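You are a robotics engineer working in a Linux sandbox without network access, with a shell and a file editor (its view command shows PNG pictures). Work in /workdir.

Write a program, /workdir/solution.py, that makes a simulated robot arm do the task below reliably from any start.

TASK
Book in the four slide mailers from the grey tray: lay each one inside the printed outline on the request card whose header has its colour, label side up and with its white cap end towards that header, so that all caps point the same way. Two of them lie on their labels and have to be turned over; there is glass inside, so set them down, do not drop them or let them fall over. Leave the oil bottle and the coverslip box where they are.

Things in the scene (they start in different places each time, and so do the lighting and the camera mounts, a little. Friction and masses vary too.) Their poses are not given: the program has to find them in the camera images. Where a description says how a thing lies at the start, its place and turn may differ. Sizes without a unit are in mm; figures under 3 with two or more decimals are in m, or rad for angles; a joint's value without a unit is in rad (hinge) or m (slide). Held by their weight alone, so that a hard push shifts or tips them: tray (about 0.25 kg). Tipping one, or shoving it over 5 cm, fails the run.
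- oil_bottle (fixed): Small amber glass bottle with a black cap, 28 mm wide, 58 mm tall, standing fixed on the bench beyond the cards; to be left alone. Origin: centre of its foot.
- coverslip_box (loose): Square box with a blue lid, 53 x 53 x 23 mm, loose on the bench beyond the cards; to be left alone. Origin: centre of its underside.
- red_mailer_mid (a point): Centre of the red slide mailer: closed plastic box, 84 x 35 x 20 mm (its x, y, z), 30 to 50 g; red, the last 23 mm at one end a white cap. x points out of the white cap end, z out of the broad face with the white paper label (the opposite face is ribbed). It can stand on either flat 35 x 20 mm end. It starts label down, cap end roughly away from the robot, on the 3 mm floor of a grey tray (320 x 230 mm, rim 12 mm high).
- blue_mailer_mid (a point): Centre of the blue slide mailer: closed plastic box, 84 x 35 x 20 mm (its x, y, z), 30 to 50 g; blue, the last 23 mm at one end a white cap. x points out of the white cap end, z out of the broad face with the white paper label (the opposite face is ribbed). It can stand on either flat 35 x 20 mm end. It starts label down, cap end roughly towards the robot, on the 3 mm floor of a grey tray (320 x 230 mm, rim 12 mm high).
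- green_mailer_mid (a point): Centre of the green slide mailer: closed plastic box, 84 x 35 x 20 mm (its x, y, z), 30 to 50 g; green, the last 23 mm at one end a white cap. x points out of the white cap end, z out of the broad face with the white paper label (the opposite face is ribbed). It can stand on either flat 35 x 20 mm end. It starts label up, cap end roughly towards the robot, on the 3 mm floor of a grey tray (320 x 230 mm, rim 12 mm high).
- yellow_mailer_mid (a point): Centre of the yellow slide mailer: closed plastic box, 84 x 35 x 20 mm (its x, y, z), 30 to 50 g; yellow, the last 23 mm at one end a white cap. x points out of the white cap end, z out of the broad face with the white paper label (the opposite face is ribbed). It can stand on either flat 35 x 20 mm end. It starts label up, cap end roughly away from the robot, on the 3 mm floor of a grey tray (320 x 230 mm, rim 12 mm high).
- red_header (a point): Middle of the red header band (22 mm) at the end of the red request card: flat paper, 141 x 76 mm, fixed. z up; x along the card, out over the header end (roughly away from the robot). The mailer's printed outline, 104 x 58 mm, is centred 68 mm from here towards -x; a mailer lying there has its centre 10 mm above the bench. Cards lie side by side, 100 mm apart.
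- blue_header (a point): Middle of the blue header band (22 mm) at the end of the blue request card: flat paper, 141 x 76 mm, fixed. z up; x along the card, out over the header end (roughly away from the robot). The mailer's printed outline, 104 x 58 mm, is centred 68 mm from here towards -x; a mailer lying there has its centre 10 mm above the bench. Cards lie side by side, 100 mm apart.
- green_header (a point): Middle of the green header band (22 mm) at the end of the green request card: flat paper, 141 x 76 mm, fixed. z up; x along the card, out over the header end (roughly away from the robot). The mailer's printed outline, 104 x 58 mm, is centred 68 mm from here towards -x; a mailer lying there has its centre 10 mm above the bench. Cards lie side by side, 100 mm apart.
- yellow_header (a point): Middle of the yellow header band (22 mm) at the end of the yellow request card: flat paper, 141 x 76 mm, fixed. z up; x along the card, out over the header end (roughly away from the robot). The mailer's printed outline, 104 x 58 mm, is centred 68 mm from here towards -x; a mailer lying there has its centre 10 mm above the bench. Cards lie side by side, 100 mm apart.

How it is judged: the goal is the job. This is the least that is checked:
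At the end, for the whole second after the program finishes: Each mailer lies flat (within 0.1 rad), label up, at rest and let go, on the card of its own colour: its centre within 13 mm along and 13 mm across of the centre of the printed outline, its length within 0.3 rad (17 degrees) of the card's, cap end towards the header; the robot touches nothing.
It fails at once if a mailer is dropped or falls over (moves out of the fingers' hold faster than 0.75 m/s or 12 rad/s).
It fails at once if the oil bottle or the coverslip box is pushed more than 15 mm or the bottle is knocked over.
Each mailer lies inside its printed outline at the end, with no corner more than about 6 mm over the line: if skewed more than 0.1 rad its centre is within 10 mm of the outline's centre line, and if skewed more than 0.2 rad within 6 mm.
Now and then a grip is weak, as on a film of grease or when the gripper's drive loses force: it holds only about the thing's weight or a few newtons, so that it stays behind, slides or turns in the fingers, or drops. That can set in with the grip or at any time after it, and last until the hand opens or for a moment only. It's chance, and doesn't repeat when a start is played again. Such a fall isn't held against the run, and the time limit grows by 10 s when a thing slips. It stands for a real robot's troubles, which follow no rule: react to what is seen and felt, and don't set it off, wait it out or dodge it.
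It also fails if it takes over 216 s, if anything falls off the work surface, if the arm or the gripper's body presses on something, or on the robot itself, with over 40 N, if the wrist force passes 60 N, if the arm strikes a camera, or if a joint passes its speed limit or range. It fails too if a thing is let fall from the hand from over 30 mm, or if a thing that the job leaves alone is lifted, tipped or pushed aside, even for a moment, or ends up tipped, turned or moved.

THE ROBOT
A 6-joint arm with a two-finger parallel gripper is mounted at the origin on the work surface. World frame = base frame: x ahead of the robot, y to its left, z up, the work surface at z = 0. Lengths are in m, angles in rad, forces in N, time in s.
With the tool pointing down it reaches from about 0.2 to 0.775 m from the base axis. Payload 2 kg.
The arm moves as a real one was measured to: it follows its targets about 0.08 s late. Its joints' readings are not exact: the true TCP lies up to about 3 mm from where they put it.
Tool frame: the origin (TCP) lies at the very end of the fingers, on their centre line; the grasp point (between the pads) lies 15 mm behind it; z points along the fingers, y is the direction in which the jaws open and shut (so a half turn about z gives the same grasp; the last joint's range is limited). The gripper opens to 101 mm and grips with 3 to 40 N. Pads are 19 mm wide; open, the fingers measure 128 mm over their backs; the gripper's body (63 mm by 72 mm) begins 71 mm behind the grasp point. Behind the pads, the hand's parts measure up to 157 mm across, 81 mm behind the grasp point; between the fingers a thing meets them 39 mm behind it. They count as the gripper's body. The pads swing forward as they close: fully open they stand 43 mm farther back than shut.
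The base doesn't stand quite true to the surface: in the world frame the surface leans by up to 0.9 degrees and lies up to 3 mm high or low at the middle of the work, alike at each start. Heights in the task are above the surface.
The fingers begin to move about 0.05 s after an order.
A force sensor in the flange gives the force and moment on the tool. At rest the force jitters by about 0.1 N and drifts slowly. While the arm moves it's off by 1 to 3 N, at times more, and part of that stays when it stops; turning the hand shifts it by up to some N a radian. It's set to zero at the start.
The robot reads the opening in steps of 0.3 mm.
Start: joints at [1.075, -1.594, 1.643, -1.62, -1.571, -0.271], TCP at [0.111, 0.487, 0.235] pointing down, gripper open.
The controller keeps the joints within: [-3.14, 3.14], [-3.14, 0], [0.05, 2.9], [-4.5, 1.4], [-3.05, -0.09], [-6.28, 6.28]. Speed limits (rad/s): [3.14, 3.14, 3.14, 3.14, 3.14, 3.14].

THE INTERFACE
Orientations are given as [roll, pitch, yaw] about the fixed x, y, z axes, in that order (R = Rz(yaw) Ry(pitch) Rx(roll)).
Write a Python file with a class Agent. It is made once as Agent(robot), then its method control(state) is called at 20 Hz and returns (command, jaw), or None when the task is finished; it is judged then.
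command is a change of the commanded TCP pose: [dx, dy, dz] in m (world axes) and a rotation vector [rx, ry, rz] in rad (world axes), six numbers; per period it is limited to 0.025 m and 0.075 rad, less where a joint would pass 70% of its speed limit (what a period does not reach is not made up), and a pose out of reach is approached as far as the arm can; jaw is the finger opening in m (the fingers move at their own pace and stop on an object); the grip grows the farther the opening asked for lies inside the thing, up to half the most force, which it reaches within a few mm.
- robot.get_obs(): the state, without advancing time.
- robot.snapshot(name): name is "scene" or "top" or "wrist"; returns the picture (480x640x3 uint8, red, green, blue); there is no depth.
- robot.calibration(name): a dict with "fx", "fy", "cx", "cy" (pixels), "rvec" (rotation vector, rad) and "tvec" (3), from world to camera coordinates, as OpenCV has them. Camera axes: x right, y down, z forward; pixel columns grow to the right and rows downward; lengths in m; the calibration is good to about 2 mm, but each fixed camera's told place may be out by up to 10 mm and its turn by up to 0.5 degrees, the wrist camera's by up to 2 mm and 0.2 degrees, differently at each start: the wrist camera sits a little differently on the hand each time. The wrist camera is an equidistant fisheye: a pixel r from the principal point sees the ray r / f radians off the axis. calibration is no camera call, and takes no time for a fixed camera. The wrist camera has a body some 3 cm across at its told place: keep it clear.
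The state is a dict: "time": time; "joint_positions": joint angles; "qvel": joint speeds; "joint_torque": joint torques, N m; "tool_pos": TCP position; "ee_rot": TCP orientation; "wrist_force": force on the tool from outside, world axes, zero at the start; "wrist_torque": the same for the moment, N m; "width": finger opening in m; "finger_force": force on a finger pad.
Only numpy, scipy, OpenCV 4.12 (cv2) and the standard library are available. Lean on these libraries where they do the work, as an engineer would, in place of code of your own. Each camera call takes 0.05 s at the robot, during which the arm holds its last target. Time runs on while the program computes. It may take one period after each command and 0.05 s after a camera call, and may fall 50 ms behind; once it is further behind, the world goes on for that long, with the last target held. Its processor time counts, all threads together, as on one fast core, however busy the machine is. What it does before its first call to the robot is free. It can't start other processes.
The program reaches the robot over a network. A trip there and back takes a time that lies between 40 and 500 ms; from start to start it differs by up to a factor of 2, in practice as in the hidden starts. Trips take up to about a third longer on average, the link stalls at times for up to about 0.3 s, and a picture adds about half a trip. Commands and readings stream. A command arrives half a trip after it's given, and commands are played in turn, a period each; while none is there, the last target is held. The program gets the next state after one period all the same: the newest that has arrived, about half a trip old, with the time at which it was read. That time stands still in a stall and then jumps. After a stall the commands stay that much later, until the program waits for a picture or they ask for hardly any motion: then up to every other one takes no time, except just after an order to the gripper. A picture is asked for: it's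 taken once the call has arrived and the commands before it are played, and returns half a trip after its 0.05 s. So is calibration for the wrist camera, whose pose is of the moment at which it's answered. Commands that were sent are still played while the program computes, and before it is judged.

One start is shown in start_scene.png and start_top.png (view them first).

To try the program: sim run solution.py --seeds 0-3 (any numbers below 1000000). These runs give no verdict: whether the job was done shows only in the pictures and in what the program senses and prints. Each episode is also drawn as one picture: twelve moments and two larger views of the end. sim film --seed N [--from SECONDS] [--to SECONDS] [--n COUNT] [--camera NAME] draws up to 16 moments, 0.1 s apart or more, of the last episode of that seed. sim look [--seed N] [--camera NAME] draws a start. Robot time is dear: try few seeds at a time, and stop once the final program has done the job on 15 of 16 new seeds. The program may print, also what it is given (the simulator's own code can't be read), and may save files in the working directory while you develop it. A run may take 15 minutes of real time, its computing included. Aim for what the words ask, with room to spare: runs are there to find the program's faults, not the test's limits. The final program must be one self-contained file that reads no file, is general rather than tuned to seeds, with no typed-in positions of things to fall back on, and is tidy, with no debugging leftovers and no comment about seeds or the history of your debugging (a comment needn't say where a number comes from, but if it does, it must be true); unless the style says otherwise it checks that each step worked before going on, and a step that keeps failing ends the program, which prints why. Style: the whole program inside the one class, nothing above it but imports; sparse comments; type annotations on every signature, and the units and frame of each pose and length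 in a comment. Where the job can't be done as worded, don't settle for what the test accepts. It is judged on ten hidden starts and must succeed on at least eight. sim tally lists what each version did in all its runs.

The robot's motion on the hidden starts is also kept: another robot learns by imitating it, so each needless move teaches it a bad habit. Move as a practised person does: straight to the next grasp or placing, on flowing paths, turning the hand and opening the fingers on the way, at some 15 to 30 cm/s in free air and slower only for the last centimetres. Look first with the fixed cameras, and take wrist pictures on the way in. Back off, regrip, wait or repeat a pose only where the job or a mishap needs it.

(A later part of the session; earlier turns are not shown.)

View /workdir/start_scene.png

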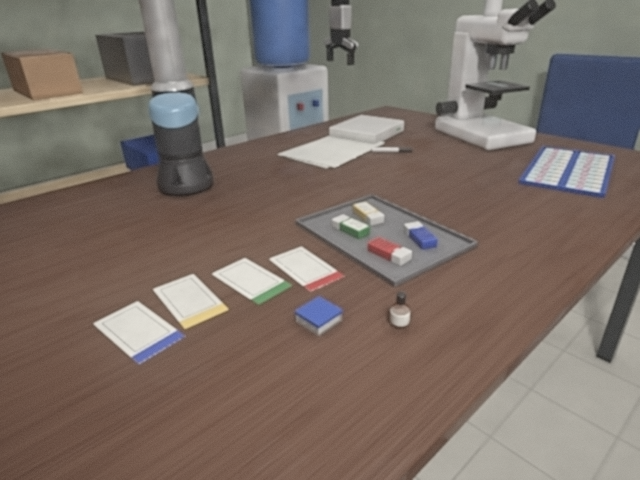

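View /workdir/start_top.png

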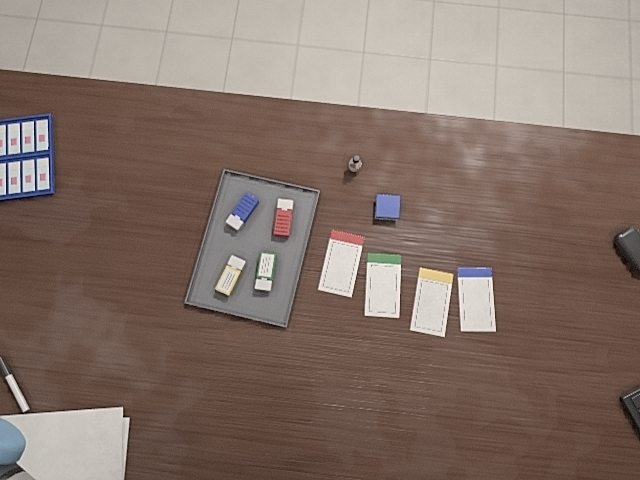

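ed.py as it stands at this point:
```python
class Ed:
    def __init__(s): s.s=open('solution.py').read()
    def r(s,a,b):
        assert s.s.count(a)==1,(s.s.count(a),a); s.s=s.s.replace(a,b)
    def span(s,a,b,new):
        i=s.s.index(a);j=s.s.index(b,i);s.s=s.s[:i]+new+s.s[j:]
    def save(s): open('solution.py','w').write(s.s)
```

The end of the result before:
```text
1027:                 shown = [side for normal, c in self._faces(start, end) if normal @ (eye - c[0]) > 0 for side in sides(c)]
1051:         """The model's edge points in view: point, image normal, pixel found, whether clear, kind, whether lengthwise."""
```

```bash
cd /workdir && cat > e_t2.py <<'EOF'
from ed import Ed
e=Ed()
r=e.r
r("""                shown = [side for normal, c in self._faces(start, end) if normal @ (eye - c[0]) > 0 for side in sides(c)]
""","""                facing = [face for normal, face in self._faces(start, end) if normal @ (eye - face[0]) > 0]
                shown = [side for face in facing for side in sides(face)]
""")
r('''"""The model's edge points in view: point, image normal, pixel found, whether clear, kind, whether lengthwise."""''',
'''"""Edge points in view: point (m, thing's frame), image normal, pixel found, clear?, kind, lengthwise?"""''')
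e.save()
EOF
python e_t2.py; awk 'length>120{print NR": "$0}' solution.py; sim run solution.py --seeds 100-103
```

```text
seed 100: ran (50.4 s, 0.7 s of it while the program computed)
  peaks (forces smoothed over 0.04 s; joint_speed as a share of its limit): {'wrist_N': 13.86, 'joint_speed': 0.58}
  printed:
    All four mailers are booked in
seed 101: ran (52.93 s, 1.03 s of it while the program computed)
  peaks (forces smoothed over 0.04 s; joint_speed as a share of its limit): {'wrist_N': 15.78, 'joint_speed': 0.56}
  printed:
    The red mailer slipped out of the fingers; looking for it
    All four mailers are booked in
seed 102: ran (52.15 s, 0.97 s of it while the program computed)
  peaks (forces smoothed over 0.04 s; joint_speed as a share of its limit): {'wrist_N': 14.89, 'joint_speed': 0.58}
  printed:
    The red mailer has shifted in the fingers
    All four mailers are booked in
seed 103: ran (54.9 s, 1.01 s of it while the program computed)
  peaks (forces smoothed over 0.04 s; joint_speed as a share of its limit): {'wrist_N': 14.68, 'joint_speed': 0.58}
  printed:
    The yellow mailer slipped out of the fingers; looking for it
    The blue mailer has shifted in the fingers
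    All four mailers are booked in
seed 100 drawn, picture: /workdir/pics/film_35_100.png
seed 101 drawn, picture: /workdir/pics/film_35_101.png
seed 102 drawn, picture: /workdir/pics/film_35_102.png
seed 103 drawn, picture: /workdir/pics/film_35_103.png
4 run
```

View /workdir/pics/film_35_100.png

View /workdir/pics/film_35_101.png

View /workdir/pics/film_35_102.png

View /workdir/pics/film_35_103.png

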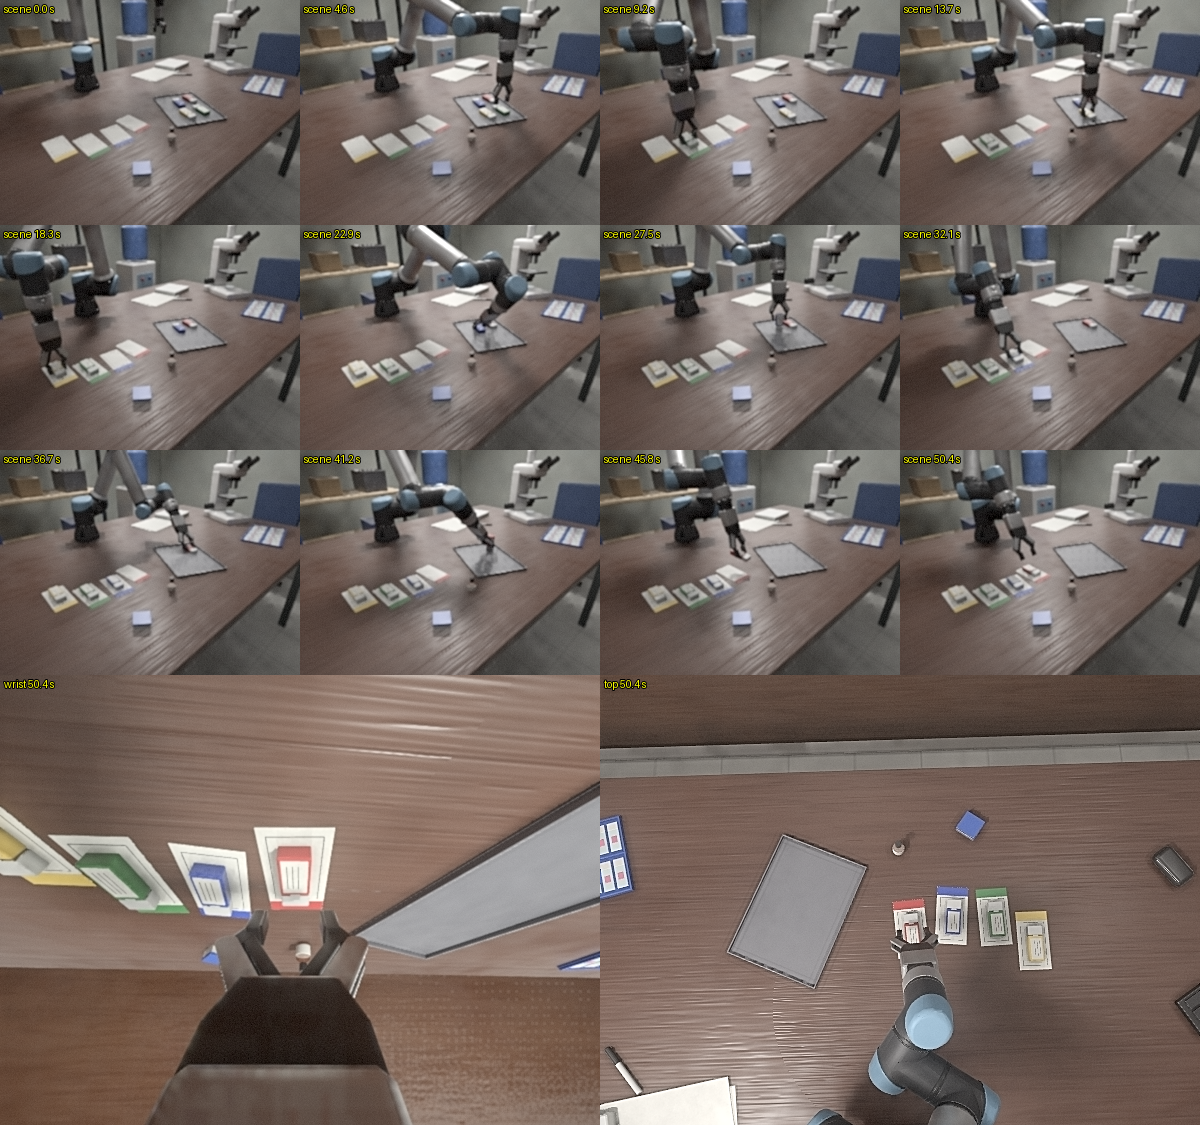

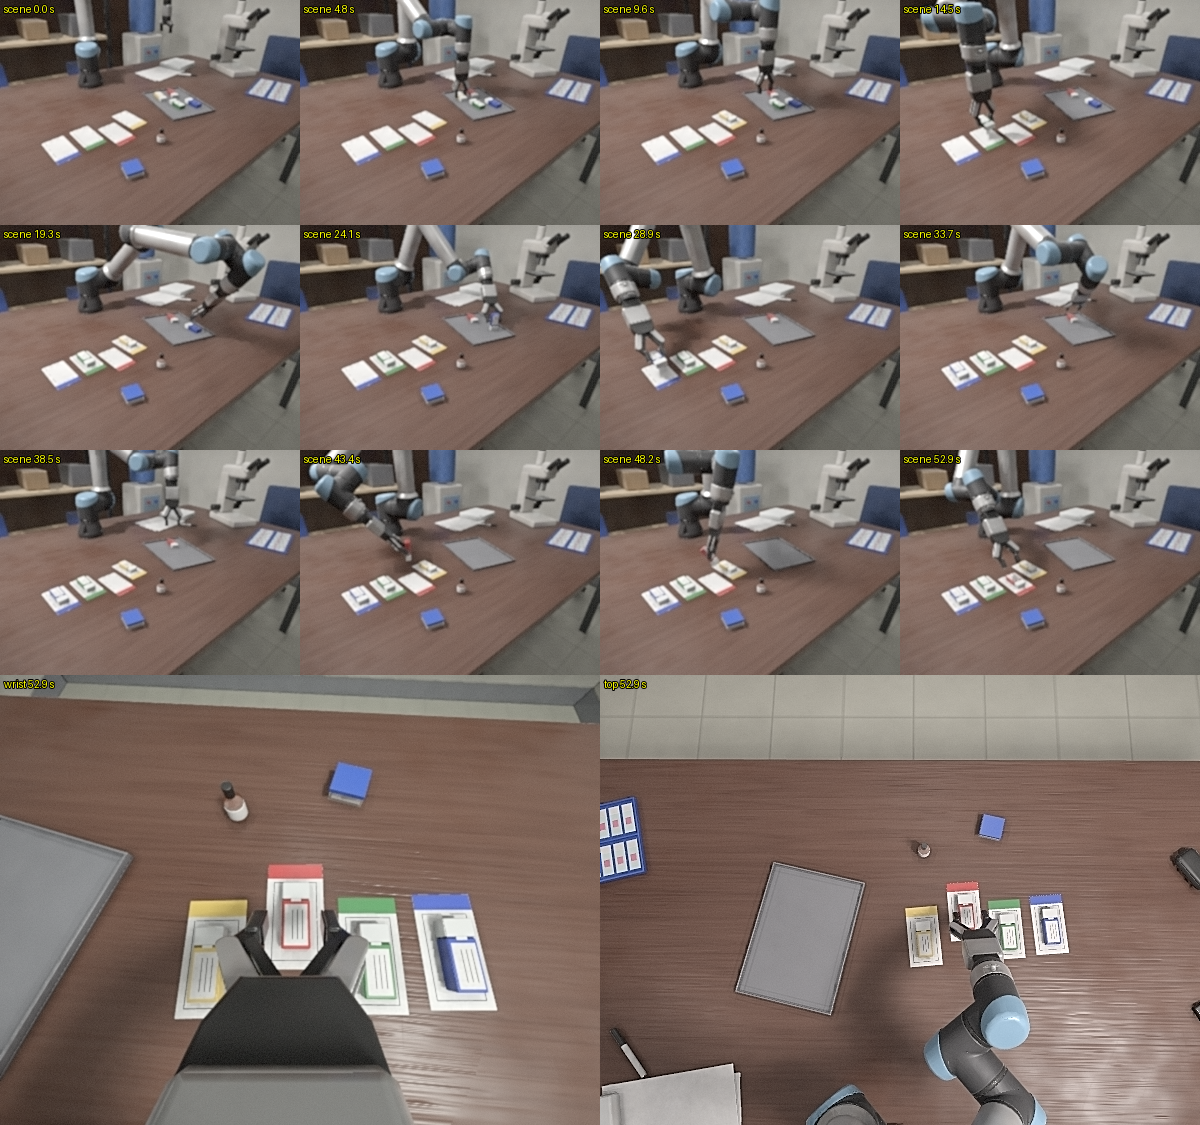

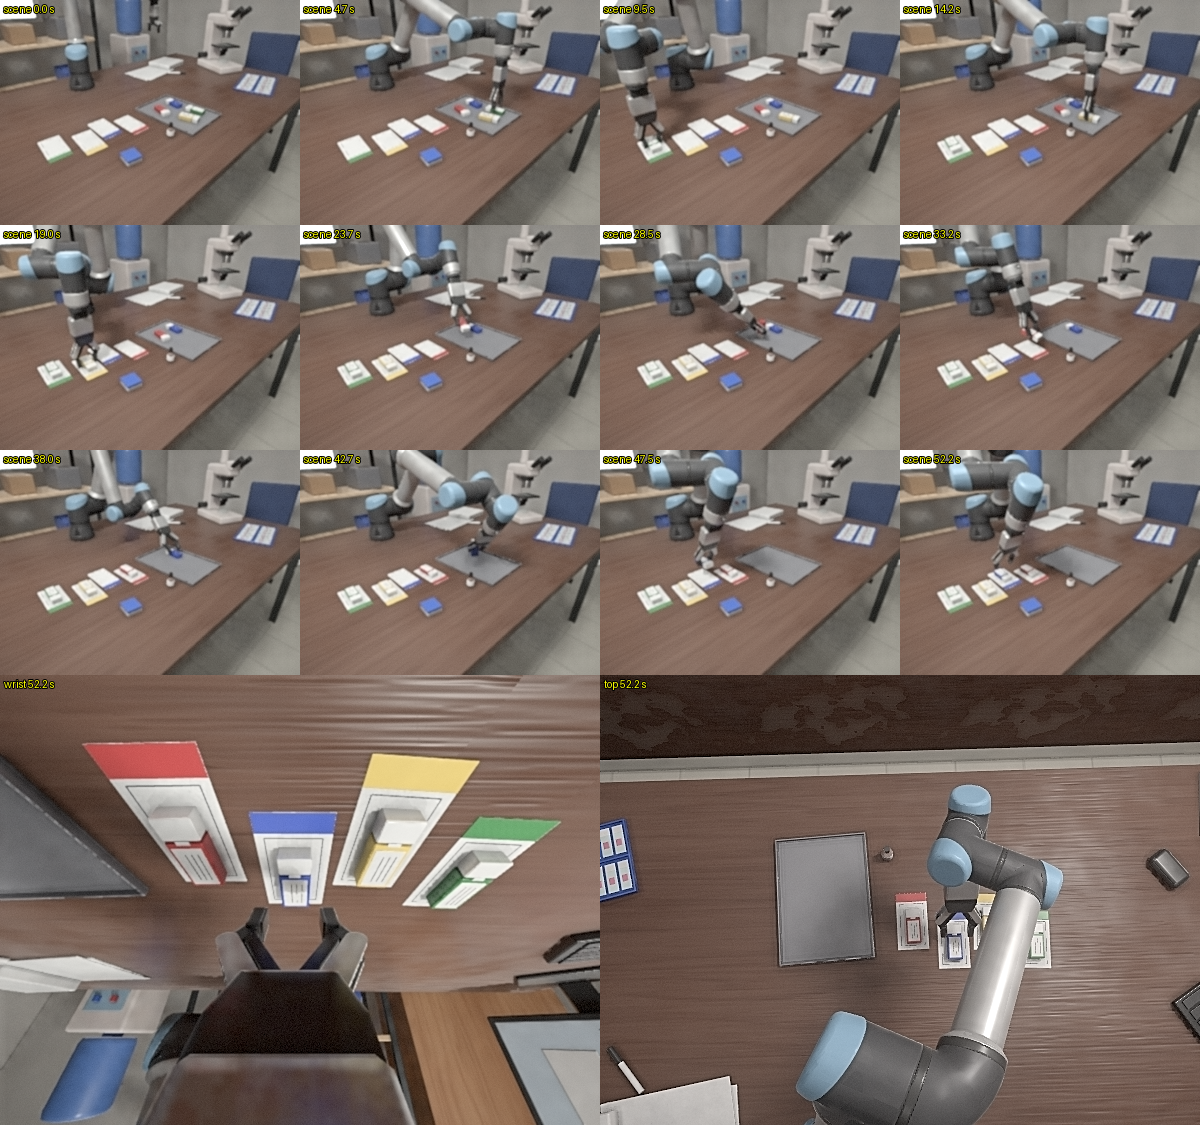

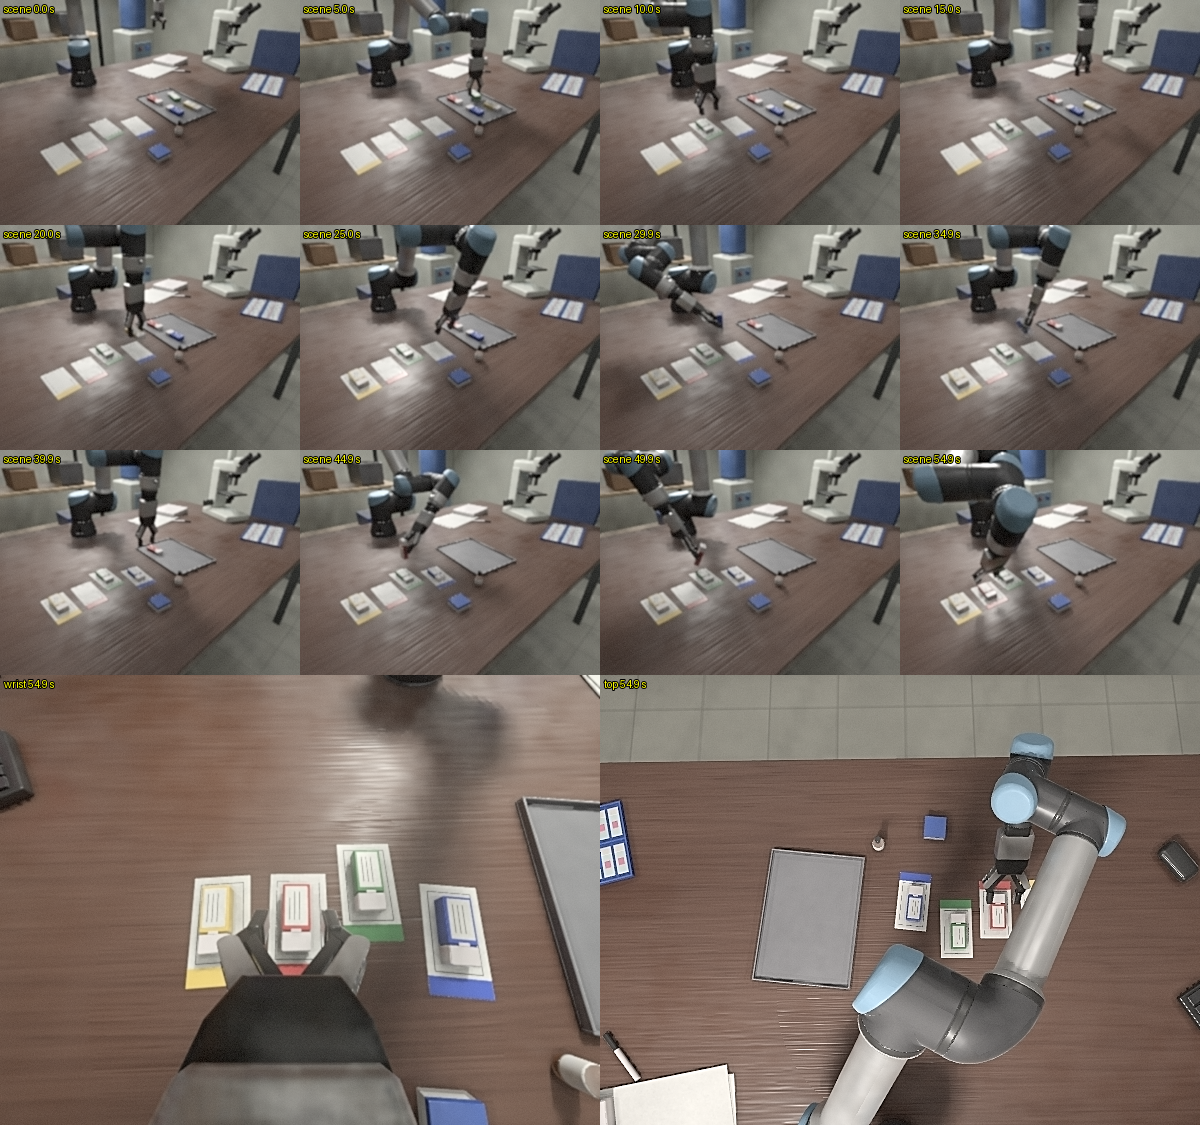

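```bash
cd /workdir && sim film --seed 101 --from 33.5 --to 38 --n 16 --camera wrist; sim film --seed 103 --from 12 --to 15.5 --n 16 --camera wrist;  sim film --seed 102 --from 23 --to 35 --n 16 --camera wrist
```

```text
picture: /workdir/pics/part_2_101.png
picture: /workdir/pics/part_3_103.png
picture: /workdir/pics/part_4_102.png
```

View /workdir/pics/part_2_101.png

View /workdir/pics/part_3_103.png

View /workdir/pics/part_4_102.png

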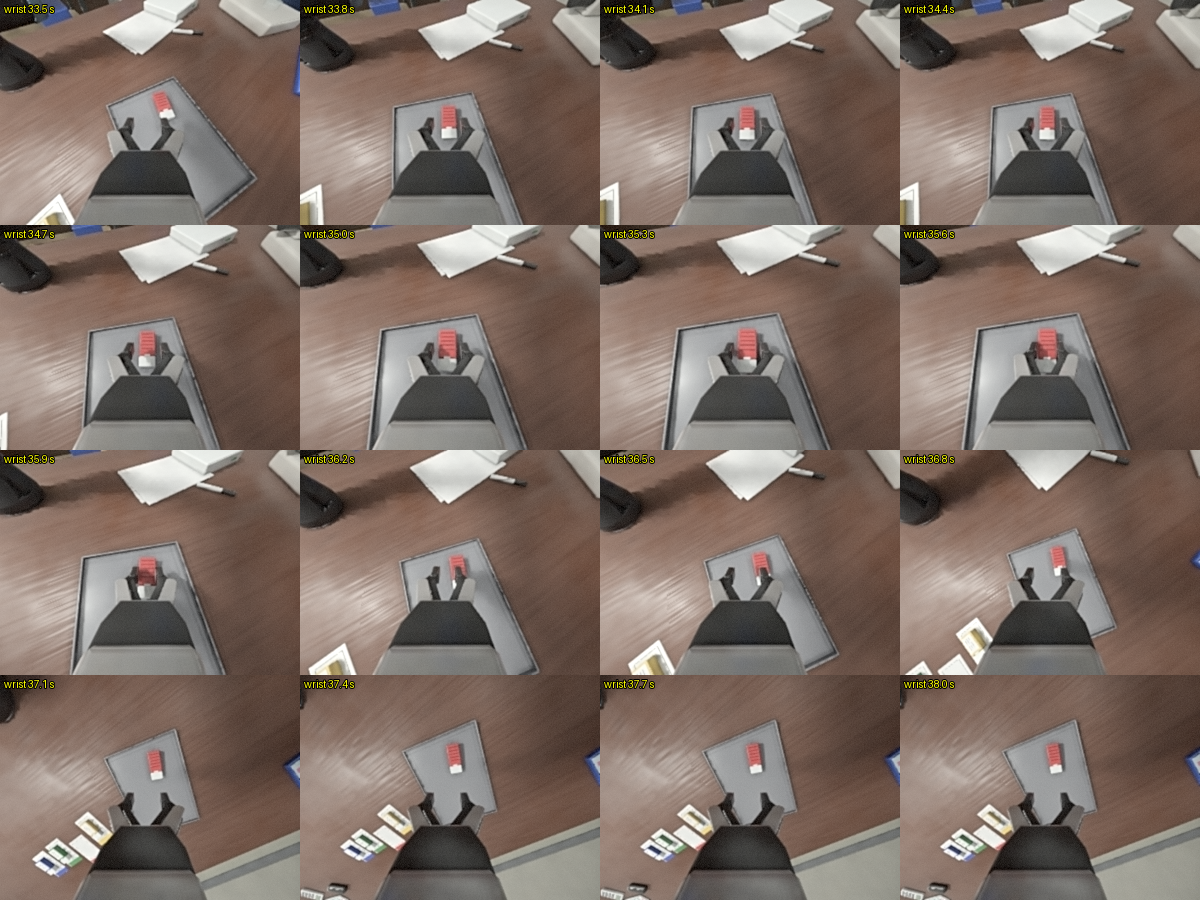

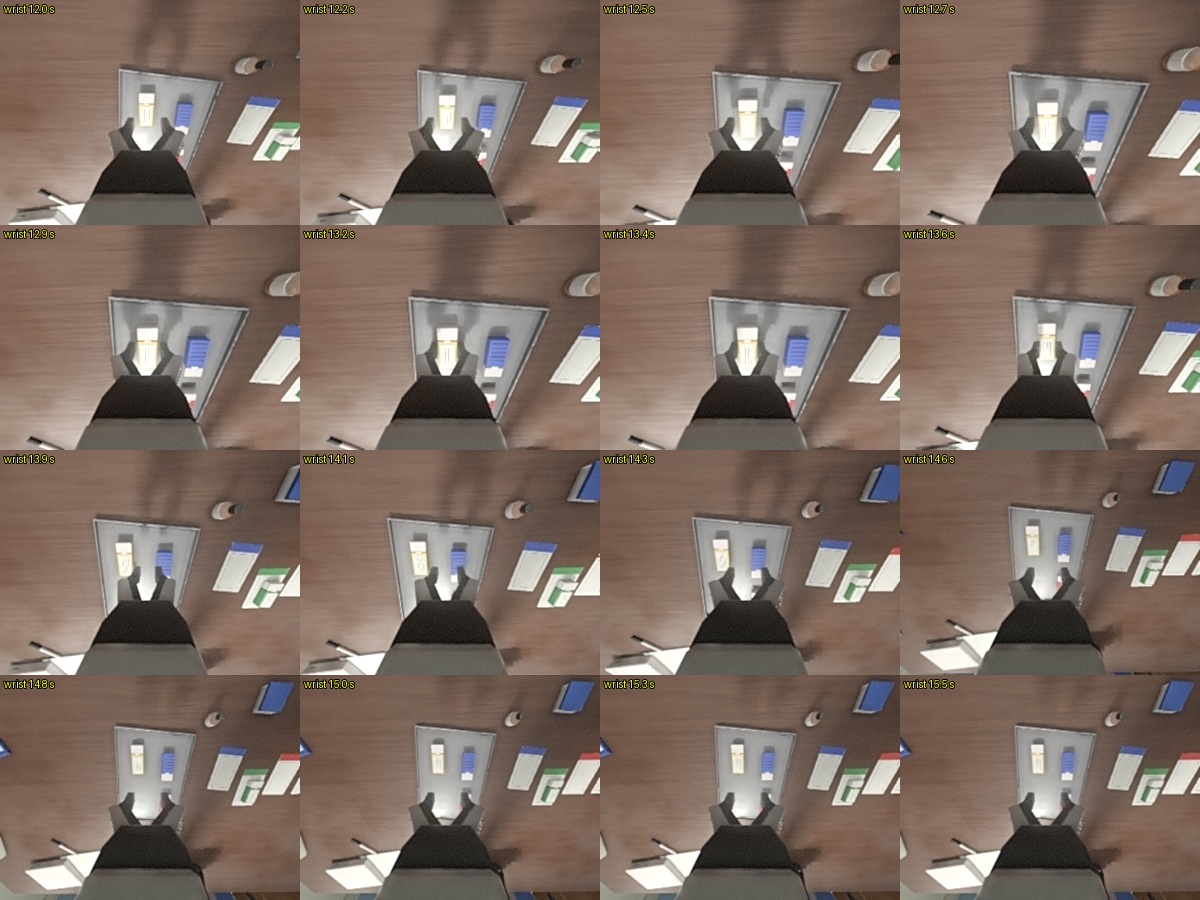

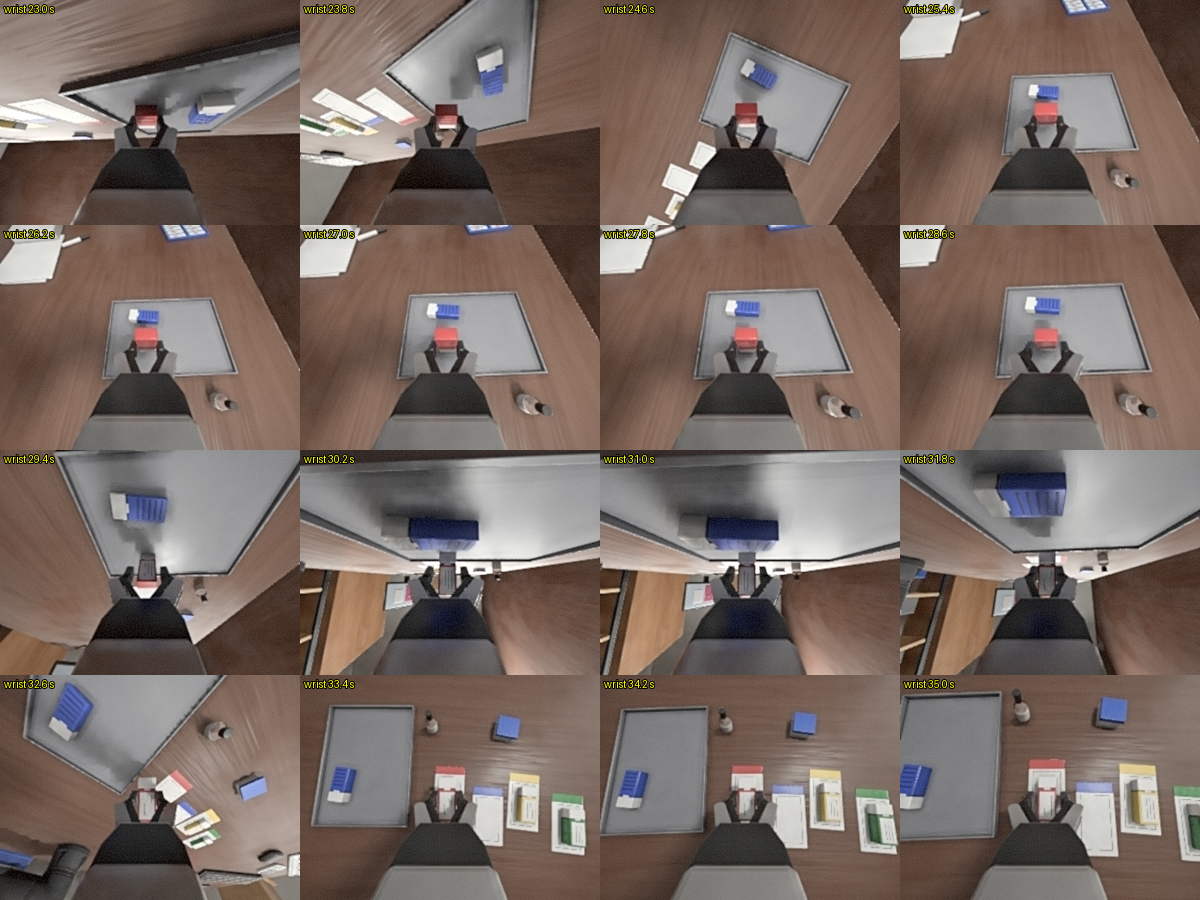

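```bash
cd /workdir && sim film --seed 103 --from 26.5 --to 37.5 --n 16 --camera wrist; sim film --seed 102 --from 24.8 --to 27.8 --n 16 --camera wrist; sim run solution.py --seeds 104-107
```

```text
picture: /workdir/pics/part_5_103.png
picture: /workdir/pics/part_6_102.png
seed 104: ran (52.89 s, 0.75 s of it while the program computed)
  peaks (forces smoothed over 0.04 s; joint_speed as a share of its limit): {'wrist_N': 15.34, 'joint_speed': 0.58}
  printed:
    The blue mailer has shifted in the fingers
    All four mailers are booked in
seed 105: ran (57.01 s, 0.76 s of it while the program computed)
  peaks (forces smoothed over 0.04 s; joint_speed as a share of its limit): {'wrist_N': 13.41, 'joint_speed': 0.59}
  printed:
    The blue mailer has shifted in the fingers
    All four mailers are booked in
seed 106: ran (56.38 s, 1.08 s of it while the program computed)
  peaks (forces smoothed over 0.04 s; joint_speed as a share of its limit): {'wrist_N': 14.03, 'joint_speed': 0.56}
  printed:
    The red mailer slipped out of the fingers; looking for it
    All four mailers are booked in
seed 107: ran (51.91 s, 0.88 s of it while the program computed)
  peaks (forces smoothed over 0.04 s; joint_speed as a share of its limit): {'wrist_N': 15.19, 'joint_speed': 0.56}
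  printed:
    All four mailers are booked in
seed 104 drawn, picture: /workdir/pics/film_39_104.png
seed 105 drawn, picture: /workdir/pics/film_39_105.png
seed 106 drawn, picture: /workdir/pics/film_39_106.png
seed 107 drawn, picture: /workdir/pics/film_39_107.png
4 run
```

View /workdir/pics/part_5_103.png

View /workdir/pics/part_6_102.png

View /workdir/pics/film_39_104.png

View /workdir/pics/film_39_105.png

View /workdir/pics/film_39_106.png

View /workdir/pics/film_39_107.png

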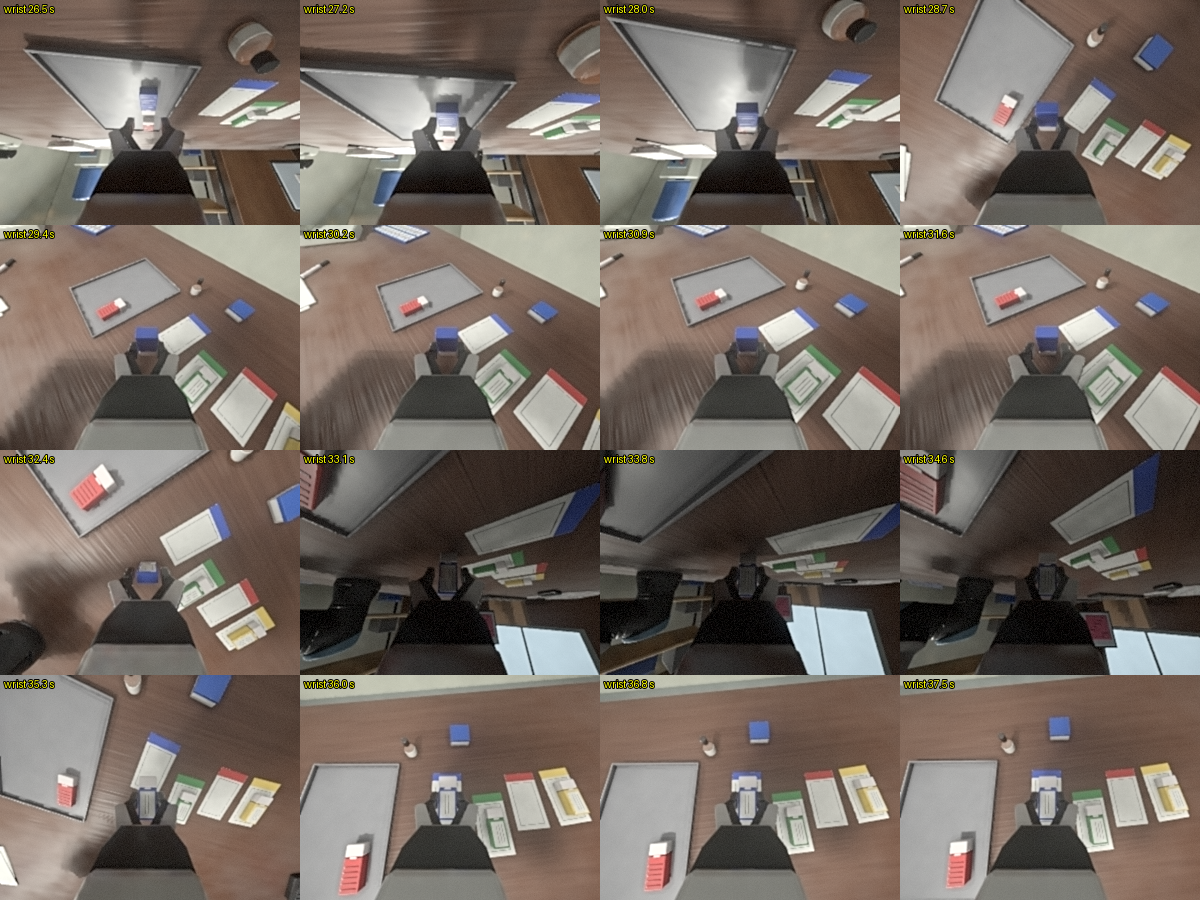

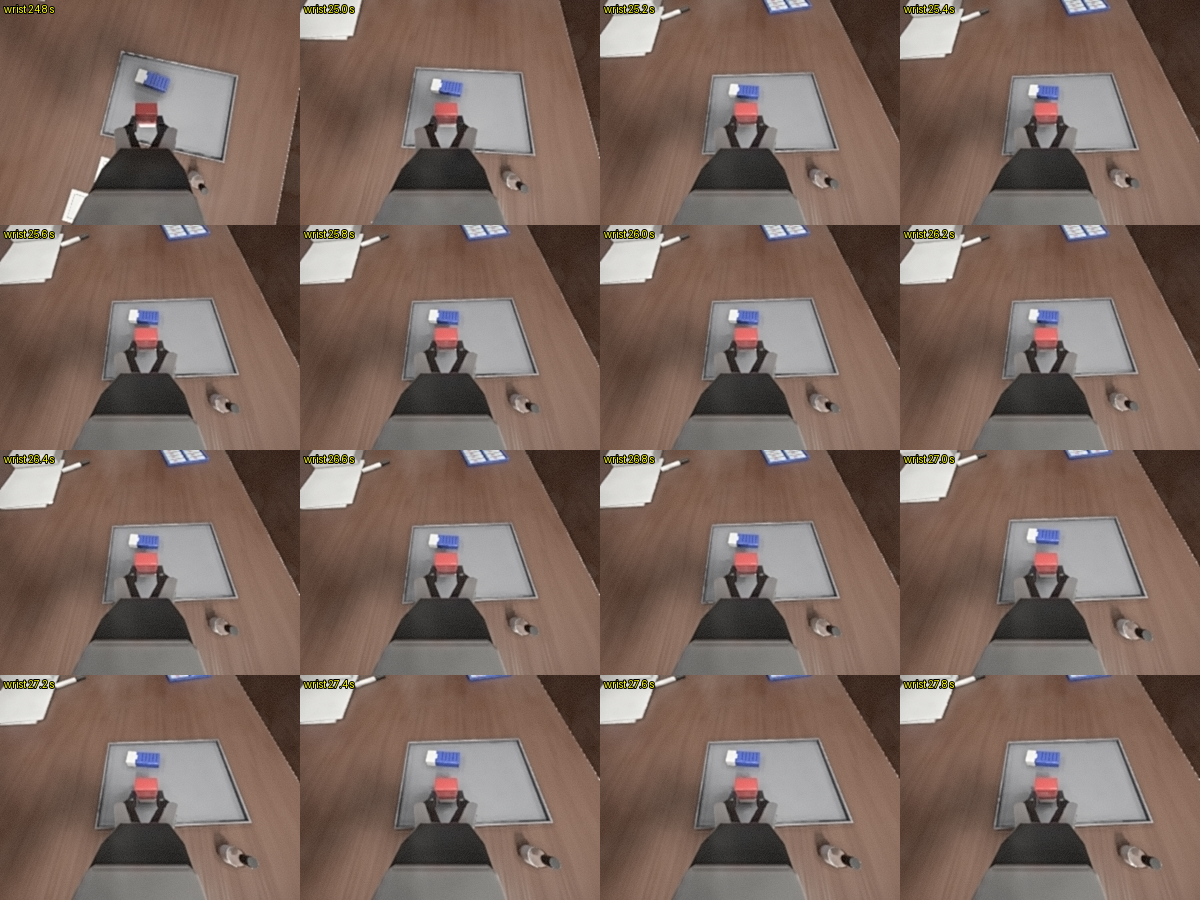

